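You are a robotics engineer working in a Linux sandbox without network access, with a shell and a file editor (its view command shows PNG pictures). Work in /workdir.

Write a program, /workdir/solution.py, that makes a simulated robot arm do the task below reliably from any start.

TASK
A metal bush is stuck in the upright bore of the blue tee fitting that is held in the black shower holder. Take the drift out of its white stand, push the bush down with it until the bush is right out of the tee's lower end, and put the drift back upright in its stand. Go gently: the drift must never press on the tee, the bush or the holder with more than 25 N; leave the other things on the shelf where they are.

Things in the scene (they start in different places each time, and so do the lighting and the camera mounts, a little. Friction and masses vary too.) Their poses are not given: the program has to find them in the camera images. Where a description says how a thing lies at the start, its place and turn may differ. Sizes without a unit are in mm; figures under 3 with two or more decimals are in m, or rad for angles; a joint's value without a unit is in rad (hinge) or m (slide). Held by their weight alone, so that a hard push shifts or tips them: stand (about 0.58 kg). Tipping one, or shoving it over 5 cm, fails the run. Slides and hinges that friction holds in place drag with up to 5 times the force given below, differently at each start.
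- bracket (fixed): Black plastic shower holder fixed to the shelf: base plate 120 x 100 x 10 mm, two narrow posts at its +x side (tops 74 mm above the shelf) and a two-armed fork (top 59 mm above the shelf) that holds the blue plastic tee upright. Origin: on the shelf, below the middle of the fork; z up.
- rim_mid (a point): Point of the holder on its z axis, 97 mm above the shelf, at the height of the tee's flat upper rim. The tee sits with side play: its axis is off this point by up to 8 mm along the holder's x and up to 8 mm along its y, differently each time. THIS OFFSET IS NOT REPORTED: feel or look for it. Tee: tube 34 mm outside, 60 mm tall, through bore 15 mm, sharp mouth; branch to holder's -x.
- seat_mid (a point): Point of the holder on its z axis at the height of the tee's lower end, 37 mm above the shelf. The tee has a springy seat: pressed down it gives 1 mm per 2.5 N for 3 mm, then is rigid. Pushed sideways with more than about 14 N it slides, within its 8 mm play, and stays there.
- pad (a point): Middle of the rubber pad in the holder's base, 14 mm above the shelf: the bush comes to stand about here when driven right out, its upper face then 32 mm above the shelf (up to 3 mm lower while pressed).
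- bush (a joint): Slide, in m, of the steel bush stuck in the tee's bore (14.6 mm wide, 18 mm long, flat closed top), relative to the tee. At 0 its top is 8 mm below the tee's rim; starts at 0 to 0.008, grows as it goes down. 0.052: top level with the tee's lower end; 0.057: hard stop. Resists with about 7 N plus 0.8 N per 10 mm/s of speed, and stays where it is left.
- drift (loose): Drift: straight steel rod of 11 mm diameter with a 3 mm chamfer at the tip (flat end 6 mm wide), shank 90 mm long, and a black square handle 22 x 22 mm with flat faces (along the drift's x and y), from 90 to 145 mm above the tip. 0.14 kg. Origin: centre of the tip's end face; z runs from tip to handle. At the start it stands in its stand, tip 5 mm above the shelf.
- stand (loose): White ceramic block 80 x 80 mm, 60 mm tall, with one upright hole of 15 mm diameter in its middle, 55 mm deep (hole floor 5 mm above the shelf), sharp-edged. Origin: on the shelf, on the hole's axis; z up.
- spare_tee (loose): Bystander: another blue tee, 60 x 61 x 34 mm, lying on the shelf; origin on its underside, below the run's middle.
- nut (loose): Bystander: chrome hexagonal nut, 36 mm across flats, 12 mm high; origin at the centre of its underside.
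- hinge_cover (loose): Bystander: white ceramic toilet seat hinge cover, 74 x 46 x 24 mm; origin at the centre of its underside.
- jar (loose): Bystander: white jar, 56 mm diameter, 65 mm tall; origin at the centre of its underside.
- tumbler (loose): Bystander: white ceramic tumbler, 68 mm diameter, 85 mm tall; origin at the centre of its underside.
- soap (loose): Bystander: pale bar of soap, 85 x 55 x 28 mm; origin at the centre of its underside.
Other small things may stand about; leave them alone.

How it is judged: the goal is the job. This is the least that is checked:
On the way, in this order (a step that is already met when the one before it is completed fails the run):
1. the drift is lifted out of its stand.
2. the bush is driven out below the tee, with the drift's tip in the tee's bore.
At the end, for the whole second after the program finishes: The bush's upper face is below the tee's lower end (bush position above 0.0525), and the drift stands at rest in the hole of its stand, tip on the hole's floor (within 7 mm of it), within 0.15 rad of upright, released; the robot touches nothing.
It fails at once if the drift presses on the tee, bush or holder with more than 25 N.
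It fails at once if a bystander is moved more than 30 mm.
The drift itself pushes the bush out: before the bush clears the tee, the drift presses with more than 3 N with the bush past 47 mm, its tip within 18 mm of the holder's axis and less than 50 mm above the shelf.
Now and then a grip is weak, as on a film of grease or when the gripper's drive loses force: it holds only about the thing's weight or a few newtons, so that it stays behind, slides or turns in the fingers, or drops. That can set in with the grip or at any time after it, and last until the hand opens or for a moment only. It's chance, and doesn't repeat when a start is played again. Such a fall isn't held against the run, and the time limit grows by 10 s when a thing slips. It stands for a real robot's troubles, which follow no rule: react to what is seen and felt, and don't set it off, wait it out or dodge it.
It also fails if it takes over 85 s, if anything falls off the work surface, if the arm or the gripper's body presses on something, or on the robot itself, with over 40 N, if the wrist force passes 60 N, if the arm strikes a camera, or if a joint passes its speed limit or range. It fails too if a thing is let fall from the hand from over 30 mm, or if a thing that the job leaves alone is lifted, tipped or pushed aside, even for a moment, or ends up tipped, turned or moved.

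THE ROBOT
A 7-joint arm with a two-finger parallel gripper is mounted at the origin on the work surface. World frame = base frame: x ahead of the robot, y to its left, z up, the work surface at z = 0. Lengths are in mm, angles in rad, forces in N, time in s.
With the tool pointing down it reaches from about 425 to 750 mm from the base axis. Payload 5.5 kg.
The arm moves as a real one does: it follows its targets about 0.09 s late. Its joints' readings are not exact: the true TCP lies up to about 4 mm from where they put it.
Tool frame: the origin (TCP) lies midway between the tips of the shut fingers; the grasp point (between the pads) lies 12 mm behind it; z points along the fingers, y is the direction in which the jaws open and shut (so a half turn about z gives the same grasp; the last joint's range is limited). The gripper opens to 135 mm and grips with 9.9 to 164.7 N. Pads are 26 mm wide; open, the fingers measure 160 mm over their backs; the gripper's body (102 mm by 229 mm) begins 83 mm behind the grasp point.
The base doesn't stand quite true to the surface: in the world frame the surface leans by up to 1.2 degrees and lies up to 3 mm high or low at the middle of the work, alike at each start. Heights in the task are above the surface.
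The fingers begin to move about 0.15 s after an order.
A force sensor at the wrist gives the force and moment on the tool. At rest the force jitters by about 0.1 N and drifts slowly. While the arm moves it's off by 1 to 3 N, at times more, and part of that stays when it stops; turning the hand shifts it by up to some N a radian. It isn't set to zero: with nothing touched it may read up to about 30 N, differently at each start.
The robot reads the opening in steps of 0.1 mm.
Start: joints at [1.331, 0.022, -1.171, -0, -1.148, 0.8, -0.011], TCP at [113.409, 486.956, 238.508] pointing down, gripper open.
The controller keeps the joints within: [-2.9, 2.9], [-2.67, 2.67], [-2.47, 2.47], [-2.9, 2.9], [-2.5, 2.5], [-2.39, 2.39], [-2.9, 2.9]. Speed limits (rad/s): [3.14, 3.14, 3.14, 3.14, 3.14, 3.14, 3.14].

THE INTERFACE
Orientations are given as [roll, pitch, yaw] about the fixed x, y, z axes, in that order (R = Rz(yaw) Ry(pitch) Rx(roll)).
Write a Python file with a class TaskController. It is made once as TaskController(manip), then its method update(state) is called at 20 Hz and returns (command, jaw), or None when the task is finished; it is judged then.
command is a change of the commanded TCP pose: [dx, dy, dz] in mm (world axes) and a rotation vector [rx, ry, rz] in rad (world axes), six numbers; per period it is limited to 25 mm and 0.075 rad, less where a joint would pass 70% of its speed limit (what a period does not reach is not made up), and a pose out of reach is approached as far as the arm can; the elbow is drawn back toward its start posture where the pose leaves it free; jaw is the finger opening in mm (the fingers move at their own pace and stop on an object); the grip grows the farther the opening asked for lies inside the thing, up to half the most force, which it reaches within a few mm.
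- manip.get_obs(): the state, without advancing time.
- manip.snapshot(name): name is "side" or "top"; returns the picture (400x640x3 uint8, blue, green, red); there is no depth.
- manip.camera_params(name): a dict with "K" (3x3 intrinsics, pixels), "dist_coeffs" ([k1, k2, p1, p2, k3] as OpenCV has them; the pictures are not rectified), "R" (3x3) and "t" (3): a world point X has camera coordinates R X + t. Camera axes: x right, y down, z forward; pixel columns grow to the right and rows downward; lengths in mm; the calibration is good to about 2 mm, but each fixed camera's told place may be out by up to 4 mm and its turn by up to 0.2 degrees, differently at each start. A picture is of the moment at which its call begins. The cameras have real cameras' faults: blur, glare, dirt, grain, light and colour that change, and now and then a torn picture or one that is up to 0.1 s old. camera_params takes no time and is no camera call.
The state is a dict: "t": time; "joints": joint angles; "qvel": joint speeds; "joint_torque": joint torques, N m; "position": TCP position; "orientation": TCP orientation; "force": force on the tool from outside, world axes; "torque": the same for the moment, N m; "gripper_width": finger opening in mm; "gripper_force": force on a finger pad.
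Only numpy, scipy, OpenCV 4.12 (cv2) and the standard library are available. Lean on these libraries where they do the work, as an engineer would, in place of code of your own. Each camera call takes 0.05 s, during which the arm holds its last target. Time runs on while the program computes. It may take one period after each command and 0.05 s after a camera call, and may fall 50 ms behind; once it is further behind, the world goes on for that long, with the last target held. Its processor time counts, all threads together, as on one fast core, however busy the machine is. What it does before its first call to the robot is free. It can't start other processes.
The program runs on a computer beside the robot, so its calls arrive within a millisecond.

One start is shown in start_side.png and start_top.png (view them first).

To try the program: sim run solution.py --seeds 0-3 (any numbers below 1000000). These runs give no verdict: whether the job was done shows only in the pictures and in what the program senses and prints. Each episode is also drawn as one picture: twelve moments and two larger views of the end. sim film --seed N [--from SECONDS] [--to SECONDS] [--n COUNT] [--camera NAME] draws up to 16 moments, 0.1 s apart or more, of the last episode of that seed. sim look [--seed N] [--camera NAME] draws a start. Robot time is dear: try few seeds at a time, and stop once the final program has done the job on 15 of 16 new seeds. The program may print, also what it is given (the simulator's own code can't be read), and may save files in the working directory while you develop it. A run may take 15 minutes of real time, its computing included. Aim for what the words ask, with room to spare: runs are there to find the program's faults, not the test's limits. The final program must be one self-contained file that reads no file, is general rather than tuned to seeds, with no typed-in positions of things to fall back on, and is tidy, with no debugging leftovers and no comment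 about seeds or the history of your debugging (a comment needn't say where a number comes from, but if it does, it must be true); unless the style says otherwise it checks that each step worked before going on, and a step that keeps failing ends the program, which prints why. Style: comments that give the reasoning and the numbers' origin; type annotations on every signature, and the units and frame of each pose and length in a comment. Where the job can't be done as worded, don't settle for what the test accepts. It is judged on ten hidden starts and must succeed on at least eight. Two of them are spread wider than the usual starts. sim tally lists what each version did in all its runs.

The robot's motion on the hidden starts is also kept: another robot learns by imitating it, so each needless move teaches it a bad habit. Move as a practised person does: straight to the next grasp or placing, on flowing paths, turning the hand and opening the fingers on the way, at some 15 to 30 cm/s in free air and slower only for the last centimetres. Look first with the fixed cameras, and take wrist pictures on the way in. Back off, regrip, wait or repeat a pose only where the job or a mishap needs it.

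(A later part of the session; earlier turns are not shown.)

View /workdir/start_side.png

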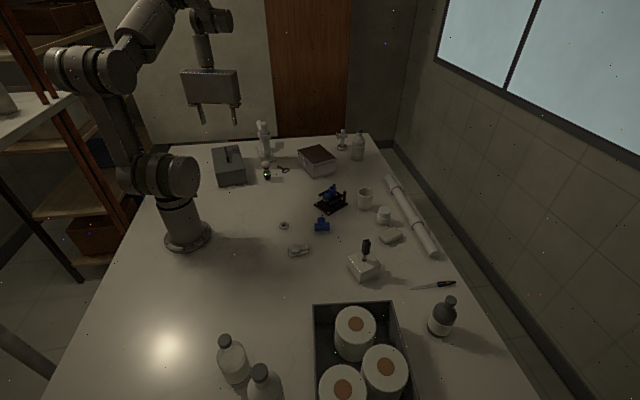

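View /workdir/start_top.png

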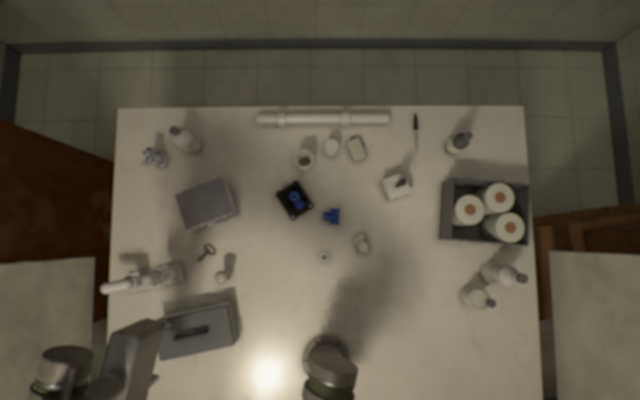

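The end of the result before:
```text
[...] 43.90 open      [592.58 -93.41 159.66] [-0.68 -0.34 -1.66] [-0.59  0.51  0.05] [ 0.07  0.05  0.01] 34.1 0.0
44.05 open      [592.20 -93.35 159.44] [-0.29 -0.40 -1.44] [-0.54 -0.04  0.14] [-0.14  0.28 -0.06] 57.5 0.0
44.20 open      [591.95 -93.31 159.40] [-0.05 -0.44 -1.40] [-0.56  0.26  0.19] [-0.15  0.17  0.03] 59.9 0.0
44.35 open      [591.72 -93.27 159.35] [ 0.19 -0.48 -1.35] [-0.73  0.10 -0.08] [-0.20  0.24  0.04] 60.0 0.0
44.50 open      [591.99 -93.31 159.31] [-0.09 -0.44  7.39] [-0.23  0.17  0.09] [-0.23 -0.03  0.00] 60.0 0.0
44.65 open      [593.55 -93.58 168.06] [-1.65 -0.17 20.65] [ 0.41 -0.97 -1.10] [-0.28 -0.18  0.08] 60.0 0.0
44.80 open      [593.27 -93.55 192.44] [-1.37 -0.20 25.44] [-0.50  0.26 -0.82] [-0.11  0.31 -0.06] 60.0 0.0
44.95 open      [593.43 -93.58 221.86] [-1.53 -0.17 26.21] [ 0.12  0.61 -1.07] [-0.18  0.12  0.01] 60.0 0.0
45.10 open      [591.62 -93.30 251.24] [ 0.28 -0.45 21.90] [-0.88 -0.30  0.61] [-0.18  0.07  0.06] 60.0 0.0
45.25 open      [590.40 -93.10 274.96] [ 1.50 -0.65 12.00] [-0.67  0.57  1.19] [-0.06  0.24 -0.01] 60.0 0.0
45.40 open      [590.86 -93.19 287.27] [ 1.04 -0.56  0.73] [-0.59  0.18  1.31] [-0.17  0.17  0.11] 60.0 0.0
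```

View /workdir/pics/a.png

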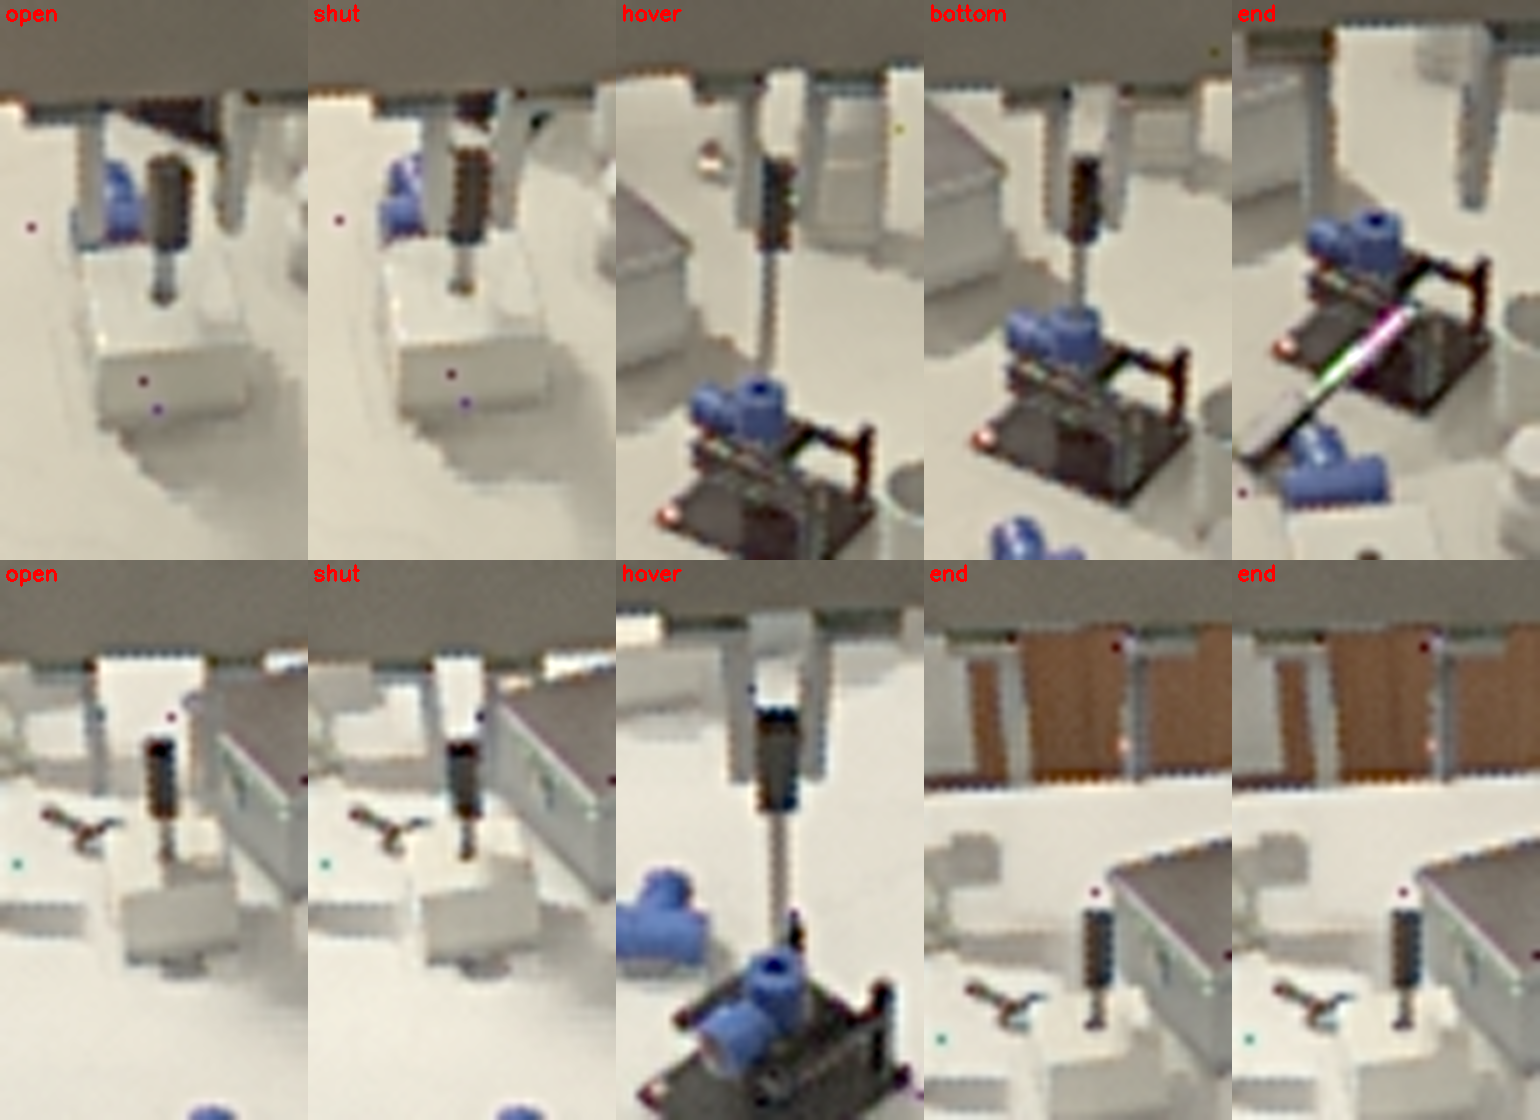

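```bash
cd /workdir; cat > part_vision.py <<'E'
"""Drive a stuck bush out of a tee with a drift, then stand the drift back in its stand.

The fixed cameras find the drift and the tee. The drift is gripped by its handle and carried over
the tee, where a side picture checks how it sits in the hand. It is felt into the bore, pushes the
bush to its hard stop, and goes back to the place where it left the stand.

Lengths are in mm, angles in rad, forces in N, times in s. All poses are in the shelf frame (the
world frame tilted and raised so that the shelf is z = 0) unless a comment says otherwise.
"""
from collections import deque
from dataclasses import dataclass
from typing import Any, Callable, Generator

import cv2
import numpy as np
from scipy.optimize import OptimizeResult, approx_fprime, least_squares
from scipy.spatial.transform import Rotation

cv2.setNumThreads(1)  # all threads' time is charged, so more threads gain nothing

Array = np.ndarray
Shape = Callable[[Array], list[Array]]  # pose parameters -> convex parts' corners, far to near
Steps = Generator[None, None, Any]  # a motion; each yield lasts one control period

# Shelf frame in the world frame.
SHELF_TURN = Rotation.from_rotvec([0.0, 0.0, 0.0])
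SHELF_ORIGIN = np.array([0.0, 0.0, 0.0])

# Heights above the shelf and sizes, from the task's description.
STAND_MOUTH, STAND_FLOOR = 60.0, 5.0
TEE_RIM = 97.0
BUSH_OUT = 32.0  # the bush's top at its hard stop, seat unloaded
SEAT_GIVE, SEAT_RATE = 3.0, 2.5  # mm, N/mm
HANDLE_WIDTH, HANDLE_TOP = 22.0, 145.0  # the top is measured from the tip
UP = np.array([0.0, 0.0, 1.0])


class Failure(Exception):
    """A step keeps failing; the message says why."""


# ---------------------------------------------------------------------------------------------
# Vision
# ---------------------------------------------------------------------------------------------

LUMA = np.float32([0.114, 0.587, 0.299])  # weights of blue, green, red
CELL = 3.0  # side of a cell of the search map, about one pixel
MAP_X, MAP_Y = np.meshgrid(np.arange(240.0, 800.0, CELL), np.arange(-450.0, 450.0, CELL))
IN_REACH = np.abs(np.hypot(MAP_X, MAP_Y) - 587.5) < 200.0  # 425 to 750 mm, and a margin

# Per camera: blur (px), sharpening, and how much a dark outline shrinks (px), fitted to pictures.
OPTICS = {"side": (0.6, 0.7, 0.2), "top": (1.2, 0.0, 0.45)}


def blueness(image: Array) -> Array:
    return image[..., 0] - 0.5 * (image[..., 1] + image[..., 2])


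class View:
    """What one fixed camera sees, white-balanced so that the shelf is 1."""

    def __init__(self, name: str, params: dict, frames: list[Array]) -> None:
        self.optics = OPTICS[name]
        self.K, self.dist = np.asarray(params["K"]), np.asarray(params["dist_coeffs"])
        # Shelf frame -> camera frame.
        self.R = params["R"] @ SHELF_TURN.as_matrix()
        self.t = params["R"] @ SHELF_ORIGIN + params["t"]
        self.rvec = cv2.Rodrigues(self.R)[0]
        self.eye = -self.R.T @ self.t

        # The median of three drops a torn frame; clipping to the neighbours drops bad pixels.
        a, b, c = frames
        image = np.maximum(np.minimum(a, b), np.minimum(np.maximum(a, b), c)).astype(np.float32)
        around = np.uint8([[1, 1, 1], [1, 0, 1], [1, 1, 1]])
        image = np.clip(image, cv2.erode(image, around) - 6, cv2.dilate(image, around) + 6)
        shelf = np.median(self.window(image, [MAP_X.mean(), 0.0, 0.0], 60)[::9], axis=0)
        self.colour = image / shelf
        self.blue = blueness(self.colour)
        self.grey = (image @ LUMA) / (shelf @ LUMA)
        # Brightness in which blue things count as light, so they don't merge with a black handle.
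        self.light = self.grey + np.maximum(cv2.blur(self.blue, (3, 3)) - 0.08, 0.0)

    def project(self, points: Any) -> Array:
        """Pixels of points in the shelf frame."""
        points = np.asarray(points, float).reshape(-1, 3)
        return cv2.projectPoints(points, self.rvec, self.t, self.K, self.dist)[0].reshape(-1, 2)

    def window(self, image: Array, point: Any, half: int) -> Array:
        """The colours within `half` pixels of a point, as a list."""
        u, v = self.project(point)[0].astype(int)
        return image[max(v - half, 0):v + half, max(u - half, 0):u + half].reshape(-1, 3)

    def plan(self, image: Array, z: float) -> Array:
        """The image on the search map, as if all it shows lay at height z."""
        corner = self.R @ [MAP_X[0, 0], MAP_Y[0, 0], z] + self.t
        cell_to_ray = np.c_[self.R[:, :2] * CELL, corner]
        maps = cv2.initUndistortRectifyMap(self.K, self.dist, np.linalg.inv(cell_to_ray),
                                           np.eye(3), MAP_X.shape[::-1], cv2.CV_32FC1)
        return cv2.remap(image, *maps, cv2.INTER_LINEAR, borderMode=cv2.BORDER_REPLICATE)

    def across(self, point: Array) -> Array:
        """The level unit vector square to the line of sight to a point."""
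        side = np.cross(point - self.eye, UP)
        return side / np.linalg.norm(side)


def disc(diameter: float) -> Array:
    cells = int(diameter / CELL) | 1
    return cv2.getStructuringElement(cv2.MORPH_ELLIPSE, (cells, cells))


def disc_mean(plan: Array, diameter: float) -> Array:
    kernel = disc(diameter).astype(np.float32)
    return cv2.filter2D(plan, -1, kernel / kernel.sum())


def best_cell(score: Array, least: float, what: str) -> Array:
    """x, y of the best cell in reach."""
    score = score * IN_REACH
    cell = np.unravel_index(score.argmax(), score.shape)
    if score[cell] < least:
        raise Failure(f"the cameras don't show {what}")
    return np.array([MAP_X[cell], MAP_Y[cell]])


def tee_score(side: View, top: View) -> Array:
    """Blue at the rim's height in both views, over a black plate: the spare tee is neither."""
    def blue_spot(view: View, z: float) -> Array:
        plan = view.plan(view.blue / (view.grey + 0.3), z)
        return np.maximum(disc_mean(plan, 30) - disc_mean(plan, 150), 0.0)

    plan = top.plan(np.log(top.grey + 0.1), 10.0)
    plate = np.maximum(disc_mean(plan, 220) - disc_mean(cv2.dilate(plan, disc(15)), 90), 0.0)
    return np.cbrt(blue_spot(top, TEE_RIM - 2) * blue_spot(side, TEE_RIM - 9) * plate)


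def drift_score(side: View, top: View) -> Array:
    """A small dark spot from above that is a dark upright bar from the side, at handle height."""
    plan = top.plan(np.log(top.light + 0.1), 140.0)
    spot = disc_mean(cv2.morphologyEx(plan, cv2.MORPH_BLACKHAT, disc(50)), 15)
    bars = cv2.morphologyEx(np.log(side.light + 0.1), cv2.MORPH_BLACKHAT, np.ones((1, 13)))
    levels = [disc_mean(side.plan(bars, z), 15) for z in (100, 112, 124, 136, 148)]
    return np.sqrt(np.maximum(spot * np.sort(levels, axis=0)[:4].mean(axis=0), 0.0))


def ring(radius: float, *heights: float) -> Array:
    """Corners of a 12-gon with the circle's area, about the z axis, at each height."""
    angles = np.arange(12) * np.pi / 6
    outline = 1.023 * radius * np.c_[np.cos(angles), np.sin(angles)]
    return np.array([[x, y, z] for z in heights for x, y in outline])


def box(xs: tuple, ys: tuple, zs: tuple) -> Array:
    return np.array([[x, y, z] for x in xs for y in ys for z in zs], float)


def placed(parts: list[Array], origin: Any, yaw: float) -> list[Array]:
    cos, sin = np.cos(yaw), np.sin(yaw)
    return [part @ [[cos, sin, 0], [-sin, cos, 0], [0, 0, 1]] + origin for part in parts]


# Models, with sizes trimmed to what fits the pictures best. The drift's origin is its tip; the
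# tee's is the middle of its rim, with the branch along -x.
HALF = (-10.5, 10.5)
HANDLE = [box(HALF, HALF, (92.4, 143.5)), box(HALF, HALF, (143.5,))]  # body, top face
STANDING_DRIFT = [ring(7.5, 55.0), ring(5.5, 55.0, 92.4), *HANDLE]  # with the stand's hole
WHOLE_DRIFT = [ring(5.5, 1.5, 92.4), *HANDLE]
TEE = [ring(15.0, -46.0, -10.0)[:, ::-1] - 25.0 * UP,  # branch
       ring(18.5, -45.0, 0.0), ring(18.5, 0.0), ring(8.0, 0.0)]  # tube, rim, bore


class Match:
    """Compares a model with a patch of a picture, to a fraction of a pixel.

    The parts are drawn, blurred as the camera blurs, and each is given the shade that fits best,
    so the light doesn't matter. What lies behind them is filled in from their surroundings.
    """

    FINE = 2  # samples per pixel, each way

    def __init__(self, view: View, image: Array, shape: Shape, poses: list[Array],
                 scenery: Array | None = None) -> None:
        """The patch covers all `poses`; `scenery` is a picture without the model, if any."""
        self.view, self.shape = view, shape
        pixels = view.project(np.vstack([part for pose in poses for part in shape(pose)]))
        self.corner = np.maximum(pixels.min(axis=0).astype(int) - 7, 0)
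        end = pixels.max(axis=0).astype(int) + 9
        crop = np.s_[self.corner[1]:end[1], self.corner[0]:end[0]]
        self.image = image[crop]
        self.scenery = np.zeros_like(self.image) if scenery is None else scenery[crop]
        self.behind = self.scenery
        self.used = np.ones(self.image.shape, bool)
        rows, cols = (np.indices(np.array(self.image.shape) * self.FINE) + 0.5) / self.FINE - 0.5
        self.samples = np.float32([cols.ravel(), rows.ravel(), np.ones(rows.size)])
        self.shades = np.zeros(0)

    def draw(self, pose: Array) -> Array:
        """Share of each pixel that each part fills: rows x columns x parts."""
        blur, sharpening, shrink = self.view.optics
        parts = self.shape(pose)
        pixels = np.float32(self.view.project(np.vstack(parts)) - self.corner)
        layers, uncovered = [], 1.0
        for part in np.split(pixels, np.cumsum([len(p) for p in parts])[:-1])[::-1]:
            hull = cv2.convexHull(part)[:, 0]
            edges = np.roll(hull, -1, axis=0) - hull
            inward = edges[:, ::-1] * np.float32([-1, 1]) / np.hypot(*edges.T)[:, None]
            depth = (np.c_[inward, -(inward * hull).sum(axis=1)] @ self.samples).min(axis=0)
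            cover = np.clip((depth - shrink) * self.FINE + 0.5, 0.0, 1.0)
            layers.append(cover * uncovered)
            uncovered = uncovered * (1.0 - cover)
        rows, cols = self.image.shape
        fine = np.stack(layers[::-1], axis=1).reshape(rows * self.FINE, cols * self.FINE, -1)
        soft = cv2.GaussianBlur(cv2.resize(fine, (cols, rows), interpolation=cv2.INTER_AREA),
                                (0, 0), blur)
        return soft + sharpening * (soft - cv2.GaussianBlur(soft, (0, 0), 1.5))

    def focus(self, poses: list[Array], border: float) -> None:
        """Use the pixels within `border` px of the model; the rest show what is behind it."""
        clear = np.all([self.draw(pose).sum(axis=2) < 0.4 for pose in poses], axis=0)
        distance = cv2.distanceTransform(np.uint8(clear), cv2.DIST_L2, 3)
        known = np.float64(distance > border)
        change = cv2.GaussianBlur((self.image - self.scenery) * known, (31, 31), 1.5)
        self.behind = self.scenery + change / (cv2.GaussianBlur(known, (31, 31), 1.5) + 1e-30)
        self.used = distance <= border + 0.5

    def residual(self, pose: Array) -> Array:
        layers = self.draw(pose)[self.used]
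        seen = self.image[self.used] - self.behind[self.used] * (1.0 - layers.sum(axis=1))
        normal = layers.T @ layers + 1e-3 * np.eye(layers.shape[1])
        self.shades = np.linalg.solve(normal, layers.T @ seen)
        return seen - layers @ self.shades

    def best_of(self, poses: list[Array]) -> Array:
        return min(poses, key=lambda pose: np.square(self.residual(pose)).sum())

    def explained(self, pose: Array) -> float:
        """Share of the patch's difference from its background that the model accounts for."""
        without = (self.image - self.behind)[self.used]
        return 1.0 - np.square(self.residual(pose)).sum() / np.square(without).sum()


def refine(residual: Callable[[Array], Array], pose: Array, steps: list[float]) -> OptimizeResult:
    """Robust fit; `steps` are changes of the parameters worth about a tenth of a pixel."""
    return least_squares(residual, pose, jac=lambda p: approx_fprime(p, residual, steps),
                         x_scale=np.multiply(steps, 5), loss="soft_l1", f_scale=0.05,
                         max_nfev=8, ftol=1e-3)


def fit_tee(top: View, guess: Array) -> Array:
    """Middle of the tee's rim, from the blue ring it makes in the top view."""
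    # Balance both black and white, so that neither the plate nor the shelf looks blue.
    near, wide = (top.window(top.colour, [*guess, 30.0], half) for half in (12, 30))
    black = np.median(near[near @ LUMA <= np.percentile(near @ LUMA, 15)], axis=0)
    white = np.median(wide[wide @ LUMA >= np.median(wide @ LUMA)], axis=0)
    blue = blueness((top.colour - black) / (white - black))

    # Poses are x, y, yaw. The guess is the middle of the blue, a little toward the branch.
    poses = [np.r_[guess + 5.0 * np.array([np.cos(a), np.sin(a)]), a]
             for a in np.arange(12) * np.pi / 6]
    match = Match(top, blue, lambda p: placed(TEE, [p[0], p[1], TEE_RIM], p[2]), poses)
    pose = match.best_of(poses)
    for border in (4.5, 3.0):
        match.focus([pose], border)
        match.behind[:] = np.median(match.image[~match.used])
        pose = refine(match.residual, pose, [0.3, 0.3, 0.03]).x
    if match.explained(pose) < 0.8:
        raise Failure("the tee's rim is not clear in the top view")
    return np.r_[pose[:2], TEE_RIM]


def standing_drift(pose: Array) -> list[Array]:
    """The drift in its stand at x, y, yaw."""
    return placed(STANDING_DRIFT, [pose[0], pose[1], STAND_FLOOR], pose[2])


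def match_standing(view: View, guess: Array, border: float) -> tuple[Match, Array]:
    """Fit the standing drift near x, y in one view; returns the match and the better x, y."""
    poses = [np.r_[guess, yaw] for yaw in (0.0, np.pi / 6, np.pi / 3)]
    match = Match(view, view.light, standing_drift, poses)
    match.focus(poses, border + 1.5)
    pose = refine(match.residual, match.best_of(poses), [0.3, 0.3, 0.03]).x
    match.focus([np.r_[pose[:2], yaw] for yaw in (0.0, np.pi / 4)], border)
    return match, pose[:2]


@dataclass
class Scene:
    """The start as seen. A camera is off by a few mm, but alike for all that it sees."""

    rim: Array  # middle of the tee's rim, by the top camera
    tip_top: Array  # the drift's tip, by the top camera
    tip_side: Array  # the drift's tip, by the side camera
    yaw: float  # turn of the handle, modulo a quarter turn
    scenery: Array  # the side picture with the drift painted out


def survey(side: View, top: View) -> Scene:
    rim = fit_tee(top, best_cell(tee_score(side, top), 0.05, "the tee in its holder"))
    off_holder = np.hypot(MAP_X - rim[0], MAP_Y - rim[1]) > 90.0
    guess = best_cell(drift_score(side, top) * off_holder, 0.15, "the drift in its stand")
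    in_side, xy_side = match_standing(side, guess, 1.5)
    in_top, xy_top = match_standing(top, guess, 3.0)

    def both(p: Array) -> Array:
        """Each camera has its own x, y; the yaw is shared."""
        return np.r_[in_side.residual(p[[0, 1, 4]]), in_top.residual(p[2:])]

    fits = [refine(both, np.r_[xy_side, xy_top, yaw], [0.3] * 4 + [0.03])
            for yaw in (0.0, np.pi / 6, np.pi / 3)]
    pose = min(fits, key=lambda fit: fit.cost).x
    if in_top.explained(pose[2:]) < 0.6 or np.linalg.norm(pose[:2] - pose[2:4]) > 25.0:
        raise Failure("the two cameras don't agree on the drift")

    scenery = side.light.copy()
    (u, v), (rows, cols) = in_side.corner, in_side.image.shape
    scenery[v:v + rows, u:u + cols][in_side.used] = in_side.behind[in_side.used]
    return Scene(rim, np.r_[pose[2:4], STAND_FLOOR], np.r_[pose[:2], STAND_FLOOR], pose[4], scenery)


def fit_held(side: View, scenery: Array, tip: Array, tcp: Array,
             jaw_axis: Array) -> tuple[float, float] | None:
    """How far the held drift is from `tip`: across the line of sight, and up. None if unclear."""
    across = side.across(tip)
    near_jaw = jaw_axis * np.sign(jaw_axis @ (side.eye - tcp))
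    yaw = np.arctan2(near_jaw[1], near_jaw[0])
    # Fingers: 12.5 mm thick and 26 mm wide, shut on the handle.
    far, near = (box((11.0 * s, 23.5 * s), (-13.0, 13.0), (0.0, 60.0)) for s in (-1, 1))

    def shape(p: Array) -> list[Array]:
        fingers = placed([far, near], tcp + p[0] * across, yaw)
        drift = placed(WHOLE_DRIFT, tip + p[0] * across + p[1] * UP, yaw)
        return [fingers[0], *drift, fingers[1]]

    # Beyond 40 mm down or 25 mm up, the handle would have left the pads.
    corners = [np.array([a, b]) for a in (-6.0, 6.0) for b in (-40.0, 25.0)]
    match = Match(side, side.light, shape, corners, scenery)
    match.focus(corners + [np.zeros(2)], 1.5)
    pose = match.best_of([np.array([a, 0.0]) for a in np.arange(-9.0, 10.0, 3.0)])
    pose = match.best_of([np.array([pose[0], b]) for b in np.arange(-40.0, 26.0, 5.0)])
    match.focus([pose], 2.5)
    pose = refine(match.residual, pose, [0.3, 0.5]).x
    return (pose[0], pose[1]) if match.explained(pose) > 0.5 else None
E
cat > t7.py <<'E'
import pickle,time,glob
from part_vision import *
import part_vision as pv
np.set_printoptions(suppress=True,linewidth=200,precision=2)
D=pickle.load(open('set.pkl','rb'))
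for k in sorted(D):
    d=D[k];t=time.process_time()
    S,T=[View(n,d['cam'][n],(d[n]*3)[:3]) for n in('side','top')]
    try: sc=survey(S,T)
    except Failure as e: print(k,e);continue
    t=time.process_time()-t
    s=drift_score(S,T)*IN_REACH*(np.hypot(MAP_X-sc.rim[0],MAP_Y-sc.rim[1])>90);r=(s*(np.hypot(MAP_X-sc.tip_top[0],MAP_Y-sc.tip_top[1])>40)).max()/s.max()
    Y=[];E=[]
    for V,b,xy in((S,1.5,sc.tip_side),(T,3,sc.tip_top)):
        m,xy=match_standing(V,xy[:2],b);f=min((refine(m.residual,np.r_[xy,a],[.3,.3,.03]) for a in(0,.5,1.05)),key=lambda f:f.cost);Y.append((np.degrees(f.x[2]-sc.yaw)+45)%90-45);E.append(m.explained(f.x))
    print(k,sc.rim[:2],sc.tip_top[:2],(sc.tip_side-sc.tip_top)[:2],round(np.degrees(sc.yaw)%90),np.round(Y),np.array(E),f'{s.max():.2f} {r:.2f} {t:.2f}s')
E
OMP_NUM_THREADS=1 python3 t7.py
```

```text
0 [651.85 163.44] [587.23 -99.32] [-0.03 -4.25] 86 [-2. 23.] [0.93 0.99] 0.91 0.39 1.89s
1 [493.77 -90.79] [439.69 308.33] [  1.06 -10.02] 87 [-0.  1.] [0.91 1.  ] 0.99 0.44 2.03s
2 [564.7  111.25] [ 579.26 -174.86] [ 1.76 -7.24] 68 [  0. -10.] [0.96 0.99] 1.00 0.42 1.54s
3 [ 589.27 -183.05] [528.51 120.88] [ 6.7  -8.23] 79 [ 0. -8.] [0.97 1.  ] 0.73 0.71 1.08s
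4 [624.24  84.9 ] [ 445.94 -232.  ] [-2.47 -9.55] 59 [-0.  7.] [0.98 0.98] 0.77 0.52 0.79s
5 [ 523.49 -150.97] [564.15 238.56] [ 1.05 -4.92] 68 [ 7. -3.] [0.91 0.98] 0.72 0.43 0.76s
6 [656.58 167.52] [ 594.63 -135.99] [ 1.92 -6.83] 44 [ 2. -9.] [0.98 0.99] 0.86 0.31 0.80s
7 [505.78 -54.83] [624.42 266.2 ] [ 0.54 -4.  ] 80 [-5. -2.] [0.94 1.  ] 0.76 0.44 0.66s
8 [439.24 226.37] [ 583.21 -164.84] [ 2.88 -7.37] 79 [-0.  4.] [0.99 0.99] 1.02 0.26 0.77s
9 [ 583.83 -127.94] [536.85 123.03] [ 2.43 -2.15] 12 [-1. 15.] [0.97 0.99] 0.72 0.40 0.85s
10 [580.59 130.68] [ 526.91 -222.22] [ 1.39 -9.65] 17 [-1.  5.] [0.98 0.99] 0.91 0.36 1.07s
11 [592.52 219.15] [578.71 -64.05] [ 1.33 -9.66] 72 [ 0. -1.] [0.99 0.98] 0.75 0.39 0.81s
12 [558.49 -61.6 ] [319.77 286.38] [  2.77 -10.41] 88 [1. 3.] [0.97 0.99] 0.99 0.29 0.61s
13 [438.3  -87.21] [441.66 248.14] [ 3.71 -9.72] 63 [  2. -11.] [0.98 1.  ] 0.69 0.73 0.64s
14 [ 595.52 -210.09] [606.7  106.58] [ 0.81 -5.34] 11 [-2. 15.] [0.98 1.  ] 0.92 0.23 0.82s
15 [474.01 230.02] [ 427.96 -173.86] [2.28 5.61] 83 [ 8. -3.] [0.9  0.99] 0.87 0.28 0.67s
16 [ 522.86 -166.84] [640.17 191.31] [ 0.91 -1.79] 74 [ 1. -7.] [0.98 0.99] 1.03 0.33 0.99s
17 [533.   168.83] [ 475.63 -154.2 ] [  2.64 -10.85] 88 [-0.  0.] [0.97 1.  ] 0.58 0.65 0.71s
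18 [605.04 -96.11] [452.42 227.45] [-0.04 -7.53] 25 [ 1. -0.] [0.98 0.99] 0.87 0.39 0.88s
19 [ 483.33 -243.84] [566.59 106.91] [ 1.28 -6.49] 74 [0. 0.] [0.98 1.  ] 1.00 0.34 0.88s
20 [ 433.5  -240.73] [404.52 149.61] [ -0.52 -12.11] 12 [-0.  9.] [0.98 1.  ] 1.06 0.30 0.83s
21 [627.07 212.7 ] [586.8  -86.69] [ 0.4  -6.25] 83 [-0.  2.] [0.98 0.99] 0.96 0.46 0.98s
22 [634.82 -47.62] [514.76 170.15] [ 0.71 -6.51] 47 [-32.   3.] [0.96 1.  ] 0.77 0.55 0.74s
23 [676.2  155.27] [ 555.25 -131.32] [  3.32 -12.71] 32 [10. -0.] [0.98 1.  ] 0.76 0.37 0.75s
24 [ 568.58 -146.31] [625.67 163.07] [-0.69 -5.06] 72 [-0.  3.] [0.97 1.  ] 1.01 0.48 0.82s
25 [471.44 192.67] [ 451.6  -115.44] [ 0.07 -9.92] 7 [-0.  2.] [0.96 1.  ] 0.84 0.45 0.81s
26 [642.41  89.56] [ 595.66 -203.56] [ 1.49 -8.65] 74 [-0. 12.] [0.98 0.98] 1.00 0.24 0.93s
27 [701.89 -21.52] [602.93 248.12] [-1.33 -6.19] 11 [-0. -0.] [0.92 0.99] 0.86 0.37 0.64s
28 [557.81 157.97] [ 529.16 -266.06] [ 2.15 -5.87] 57 [ 0. -5.] [0.97 1.  ] 0.91 0.32 0.63s
29 [551.14 185.21] [ 607.24 -207.42] [ 1.76 -8.57] 27 [-11.   0.] [0.96 0.99] 0.63 0.57 0.79s
30 [611.57  55.5 ] [ 591.86 -233.91] [  0.3  -10.69] 71 [0. 6.] [0.98 0.99] 0.88 0.30 0.95s
31 [ 442.33 -121.63] [506.02 215.02] [-1.13 -7.84] 75 [17. -2.] [0.96 0.98] 0.69 0.39 0.79s
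32 [673.7  -60.29] [542.75 210.59] [ 2.12 -8.54] 18 [-6.  7.] [0.89 0.99] 0.55 0.81 0.89s
33 [ 675.57 -180.36] [618.22 186.3 ] [ 1.66 -4.34] 83 [  0. -16.] [0.97 0.98] 0.68 0.53 0.83s
34 [471.43 237.99] [ 445.91 -116.58] [ -0.23 -10.36] 19 [-0. -1.] [0.98 1.  ] 0.87 0.38 0.91s
35 [ 461.65 -208.55] [594.55 168.82] [ 2.07 -5.08] 11 [-2. 17.] [0.98 0.99] 0.79 0.37 0.67s
36 [644.42 166.16] [ 613.18 -155.07] [ 1.67 -6.93] 6 [-1. 15.] [0.98 1.  ] 0.81 0.36 1.07s
37 [558.32 -90.3 ] [450.25 259.38] [ 2.32 -9.49] 1 [-10.  -9.] [0.97 1.  ] 0.60 0.76 0.90s
38 [521.47 104.33] [ 450.87 -250.36] [  3.6  -11.17] 82 [-0.  4.] [0.98 0.99] 0.67 0.36 0.97s
39 [561.48 -65.76] [439.8  219.65] [ 0.71 -6.57] 83 [-1.  3.] [0.96 0.98] 0.80 0.41 1.11s
40 [ 447.69 -146.25] [586.98 134.76] [ 1.55 -6.53] 66 [ 1. -9.] [0.97 0.99] 0.76 0.62 1.05s
41 [515.87 179.01] [ 585.71 -204.78] [ 2.59 -6.27] 2 [-1. 13.] [0.98 1.  ] 0.66 0.33 1.21s
42 [541.4  117.33] [ 466.1  -159.61] [  3.14 -10.24] 22 [-1.  1.] [0.97 1.  ] 0.67 0.52 0.95s
43 [493.55 132.11] [ 388.76 -165.07] [ 0.34 -9.34] 53 [-0.  0.] [0.98 0.99] 0.74 0.42 1.24s
44 [592.98 136.99] [ 533.75 -130.19] [ 3.08 -7.39] 0 [-28.  -4.] [0.89 1.  ] 0.79 0.43 0.88s
45 [664.24  98.78] [ 498.77 -171.78] [ 0.1  -7.99] 78 [0. 7.] [0.99 1.  ] 1.07 0.29 1.17s
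46 [631.9  187.61] [ 565.   -146.27] [-0.8  -7.53] 9 [-1. 11.] [0.98 0.99] 1.02 0.30 1.09s
47 [479.54 233.46] [ 436.61 -153.67] [  1.89 -12.22] 10 [-0.  3.] [0.97 0.99] 0.91 0.53 1.17s
48 [457.04 137.87] [ 531.77 -154.76] [ 2.22 -7.27] 3 [0. 7.] [0.97 0.99] 1.14 0.51 1.09s
49 [440.03 202.21] [ 483.15 -208.66] [ 1.66 -9.25] 16 [-0. 13.] [0.98 0.99] 1.01 0.44 0.95s
50 [532.78 175.14] [ 532.44 -182.64] [  0.65 -10.25] 3 [-1. 10.] [0.97 1.  ] 0.89 0.35 1.03s
51 [ 529.96 -244.86] [519.68 106.96] [ 2.05 -3.85] 89 [ 0. -1.] [0.98 0.99] 1.04 0.36 0.97s
52 [520.02 -63.69] [541.23 215.16] [  3.77 -11.56] 58 [  1. -11.] [0.96 0.99] 0.82 0.30 1.00s
53 [ 542.55 -244.27] [490.49 101.13] [ 0.79 -8.67] 10 [-0. 10.] [0.98 1.  ] 0.90 0.33 1.17s
54 [ 497.64 -102.43] [408.52 226.1 ] [ 0.38 -8.87] 6 [-17.  -7.] [0.95 0.97] 0.83 0.28 1.07s
55 [ 515.05 -135.59] [424.27 213.85] [  1.5  -11.88] 14 [-0.  9.] [0.97 0.99] 0.90 0.32 1.41s
56 [535.26 107.18] [ 551.58 -207.41] [  0.41 -10.72] 7 [-1. 22.] [0.97 0.97] 0.75 0.55 1.21s
57 [479.77 122.65] [ 437.36 -253.57] [  0.67 -10.96] 39 [-8.  3.] [0.98 1.  ] 0.87 0.38 1.28s
58 [ 646.64 -191.33] [671.51 242.45] [ 0.2  -4.63] 79 [ 0. -3.] [0.98 0.99] 0.77 0.36 1.21s
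59 [ 397.34 -174.  ] [445.61 238.33] [ 1.79 -7.9 ] 6 [-2.  3.] [0.96 0.99] 0.75 0.52 1.21s
60 [ 587.67 -161.22] [590.71 116.72] [ 3.18 -6.79] 9 [-1. 12.] [0.98 0.98] 1.03 0.30 1.13s
61 [574.34 -69.42] [464.69 225.49] [-1.19 -8.76] 56 [  3. -14.] [0.93 0.99] 0.79 0.47 0.83s
62 [ 418.45 -122.99] [520.2  181.48] [ 1.12 -6.95] 77 [ 0. -0.] [0.96 0.99] 0.90 0.30 0.88s
63 [ 390.05 -218.56] [612.43 160.36] [ 1.9  -4.07] 50 [  2. -12.] [0.98 1.  ] 0.93 0.42 0.98s
64 [ 555.94 -185.22] [486.28 192.91] [-0.21 -6.92] 19 [-2. 10.] [0.97 1.  ] 0.88 0.45 0.84s
65 [ 576.88 -167.5 ] [476.81 162.76] [ 1.04 -8.3 ] 80 [8. 1.] [0.96 0.99] 0.92 0.34 1.00s
66 [ 511.51 -199.18] [687.13  76.62] [ 1.91 -2.25] 53 [  1. -17.] [0.98 0.98] 1.15 0.29 1.06s
67 [ 477.07 -201.96] [559.47  82.08] [ 2.07 -8.03] 77 [ -0. -10.] [0.98 0.99] 1.02 0.49 1.26s
68 [596.39 181.35] [ 537.54 -155.87] [ -2.54 -12.1 ] 0 [-0.  5.] [0.98 0.99] 0.77 0.36 1.20s
69 [526.76 162.4 ] [ 600.33 -124.43] [ 3.35 -5.97] 48 [ 1. -9.] [0.98 1.  ] 1.07 0.31 1.26s
70 [526.26 222.32] [ 504.22 -141.57] [  2.17 -11.21] 37 [-3.  2.] [0.96 0.99] 0.70 0.27 0.88s
71 [520.42 160.87] [ 621.75 -228.88] [ 4.04 -8.21] 76 [-0. 11.] [0.98 0.99] 0.69 0.54 1.30s
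72 [ 542.15 -240.93] [517.    60.64] [ 1.37 -8.46] 82 [-0. -5.] [0.99 1.  ] 0.67 0.69 1.16s
73 [ 601.74 -302.89] [644.42  69.07] [ 1.44 -2.49] 69 [ 0. -1.] [0.98 1.  ] 0.98 0.30 0.79s
74 [479.22 -75.92] [535.22 252.2 ] [ 4.47 -7.71] 10 [-1. -3.] [0.93 0.98] 0.62 0.71 1.02s
75 [466.17  56.02] [ 489.82 -227.81] [-1.25 -7.03] 82 [-0.  3.] [0.98 1.  ] 1.12 0.24 0.97s
76 [460.89 186.85] [ 510.21 -233.75] [ 0.56 -6.89] 39 [ 3. -1.] [0.98 0.99] 0.71 0.32 0.99s
77 [ 461.25 -264.68] [593.41  65.2 ] [ 3.08 -7.24] 49 [  2. -14.] [0.99 0.99] 0.95 0.51 1.01s
78 [ 497.71 -114.1 ] [415.27 247.92] [  2.55 -10.72] 9 [-0. -0.] [0.97 0.98] 0.76 0.66 0.94s
79 [ 397.65 -235.57] [450.04  96.53] [ 0.98 -8.57] 79 [ 0. -6.] [0.99 1.  ] 1.11 0.31 0.64s
80 [640.37 -84.18] [516.57 204.81] [ 2.93 -7.2 ] 55 [0. 0.] [0.9  0.99] 0.74 0.35 1.22s
81 [579.88 -60.75] [605.36 241.65] [ 3.98 -6.47] 59 [ 5. -6.] [0.93 0.99] 0.65 0.39 1.21s
82 [476.62 -53.64] [618.13 260.14] [ 2.54 -3.16] 81 [ 1. -8.] [0.95 0.99] 0.80 0.38 1.10s
83 [576.73 133.62] [ 537.15 -178.47] [-1.31 -6.05] 80 [-0.  9.] [0.98 1.  ] 0.98 0.29 1.25s
84 [628.57 228.18] [ 594.77 -130.68] [ 1.98 -6.32] 79 [0. 3.] [0.97 0.99] 0.78 0.25 1.08s
85 [545.84 -97.12] [497.41 206.64] [ 1.92 -8.05] 74 [ 2. -6.] [0.86 0.99] 0.75 0.40 1.10s
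86 [607.43 133.38] [ 530.38 -130.36] [ 0.93 -6.53] 55 [0. 0.] [0.96 0.99] 0.32 0.82 1.11s
87 [ 563.21 -284.61] [500.57 115.87] [ 1.3  -7.29] 81 [ 4. -1.] [0.98 1.  ] 1.10 0.41 1.01s
88 [ 553.76 -300.93] [544.41 103.16] [-1.43 -8.36] 76 [-0. -0.] [0.96 1.  ] 0.98 0.35 1.28s
89 [ 425.47 -128.13] [494.02 175.95] [ 5.67 -3.41] 8 [0. 0.] [0.97 1.  ] 0.51 0.79 0.97s
90 [536.59 187.29] [ 594.92 -214.09] [  0.88 -13.12] 34 [ 6. -4.] [0.97 0.99] 0.79 0.46 1.04s
91 [600.67 117.39] [ 492.35 -212.46] [ 0.28 -8.75] 9 [-0.  3.] [0.98 0.99] 0.68 0.41 0.88s
92 [ 366.26 -211.85] [473.5   17.47] [ 1.85 -9.24] 67 [  1. -11.] [0.98 1.  ] 0.91 0.43 0.93s
93 [ 527.15 -133.89] [419.56 243.68] [  0.89 -10.07] 3 [-0.  1.] [0.95 0.99] 0.88 0.61 0.63s
94 [ 480.12 -251.38] [430.6  144.33] [ -1.47 -10.72] 31 [27.  4.] [0.98 0.98] 0.60 0.47 0.58s
95 [ 400.77 -188.82] [499.89 191.44] [ 1.57 -8.64] 88 [-8. -7.] [0.96 0.99] 0.70 0.49 0.62s
96 [460.4  195.46] [ 500.69 -154.17] [ 3.43 -3.86] 8 [-2.  8.] [0.96 0.98] 0.61 0.74 0.62s
97 [578.28 166.6 ] [ 611.04 -137.35] [ 3.29 -7.86] 76 [-0.  4.] [0.97 0.99] 0.92 0.44 0.83s
98 [ 445.09 -114.62] [648.42 242.25] [ 2.27 -3.05] 32 [16.  2.] [0.98 0.99] 0.91 0.26 0.75s
99 [594.64 -94.06] [515.6  238.59] [ 2.15 -6.92] 83 [1. 4.] [0.96 0.99] 0.95 0.61 0.74s
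100 [675.16 149.51] [ 555.28 -169.58] [ 1.77 -5.89] 85 [-2. 20.] [0.95 0.98] 0.88 0.47 0.91s
101 [ 539.17 -181.44] [645.3   77.16] [ 3.38 -5.3 ] 73 [ 0. -3.] [0.98 0.99] 0.98 0.32 0.83s
102 [460.65 124.43] [ 423.6 -235. ] [ -1.74 -12.07] 90 [-0. -5.] [0.97 0.99] 0.80 0.36 1.06s
103 [ 608.88 -190.47] [571.22 166.73] [ 1.82 -5.94] 85 [ 1. -4.] [0.97 0.99] 0.75 0.61 0.93s
104 [544.61 216.73] [ 491.89 -109.15] [ 0.38 -5.82] 6 [-0. 10.] [0.97 0.99] 1.05 0.24 0.90s
105 [459.99 175.45] [ 444.37 -251.31] [  1.07 -16.6 ] 89 [-6. -9.] [0.98 0.99] 0.76 0.40 1.27s
106 [ 583.19 -130.22] [683.1  183.82] [ 3.92 -3.14] 77 [-0.  3.] [0.98 0.99] 1.09 0.40 0.85s
107 [566.93 156.8 ] [ 492.98 -223.68] [  0.94 -10.42] 87 [-0.  1.] [0.99 0.99] 1.05 0.26 1.18s
108 [554.83 110.59] [ 565.05 -309.08] [ 2.53 -8.93] 21 [11.  0.] [0.97 0.99] 1.00 0.27 0.98s
109 [ 481.07 -148.22] [354.83 241.07] [  2.28 -11.74] 21 [-3. 10.] [0.95 0.98] 0.82 0.36 0.97s
110 [ 463.08 -171.88] [475.54 133.36] [-1.1  -9.48] 1 [ 0. -0.] [0.97 1.  ] 0.85 0.32 1.13s
111 [488.35 186.57] [707.47 -84.59] [ 3.4  -4.81] 42 [-0. -0.] [0.98 0.99] 0.99 0.46 0.86s
112 [516.61 226.51] [ 570.13 -153.76] [-0.12 -9.62] 11 [-1. 11.] [0.98 1.  ] 1.05 0.38 1.08s
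113 [436.85 191.83] [525.65 -26.66] [  1.68 -10.47] 76 [ 0. -1.] [0.96 1.  ] 0.89 0.32 1.04s
114 [ 528.27 -162.39] [646.49  93.75] [ 2.86 -3.5 ] 80 [ 1. -4.] [0.94 1.  ] 0.71 0.60 0.90s
115 [ 568.82 -171.88] [644.68 230.33] [-1.68 -2.75] 84 [0. 1.] [0.98 0.99] 0.71 0.37 0.97s
116 [648.16 192.43] [ 582.53 -170.85] [ 2.94 -7.07] 0 [-0. 19.] [0.97 0.98] 0.70 0.51 0.93s
117 [500.41  74.47] [ 409.84 -241.31] [ -0.23 -12.86] 64 [-0.  2.] [0.97 0.99] 1.06 0.39 0.93s
118 [ 457.33 -221.87] [696.32 157.11] [ 3.16 -1.4 ] 89 [-1. 31.] [0.99 0.98] 0.95 0.45 0.94s
119 [606.11 191.23] [ 451.09 -204.18] [  0.4  -12.55] 22 [0. 5.] [0.98 0.99] 0.77 0.27 1.12s
120 [543.7   96.48] [ 521.52 -182.92] [-0.04 -9.17] 77 [-1. 11.] [0.98 0.99] 0.83 0.39 0.97s
121 [581.44  48.7 ] [ 634.45 -230.01] [ 2.14 -6.6 ] 33 [ 4. -2.] [0.97 0.99] 1.09 0.43 0.89s
```

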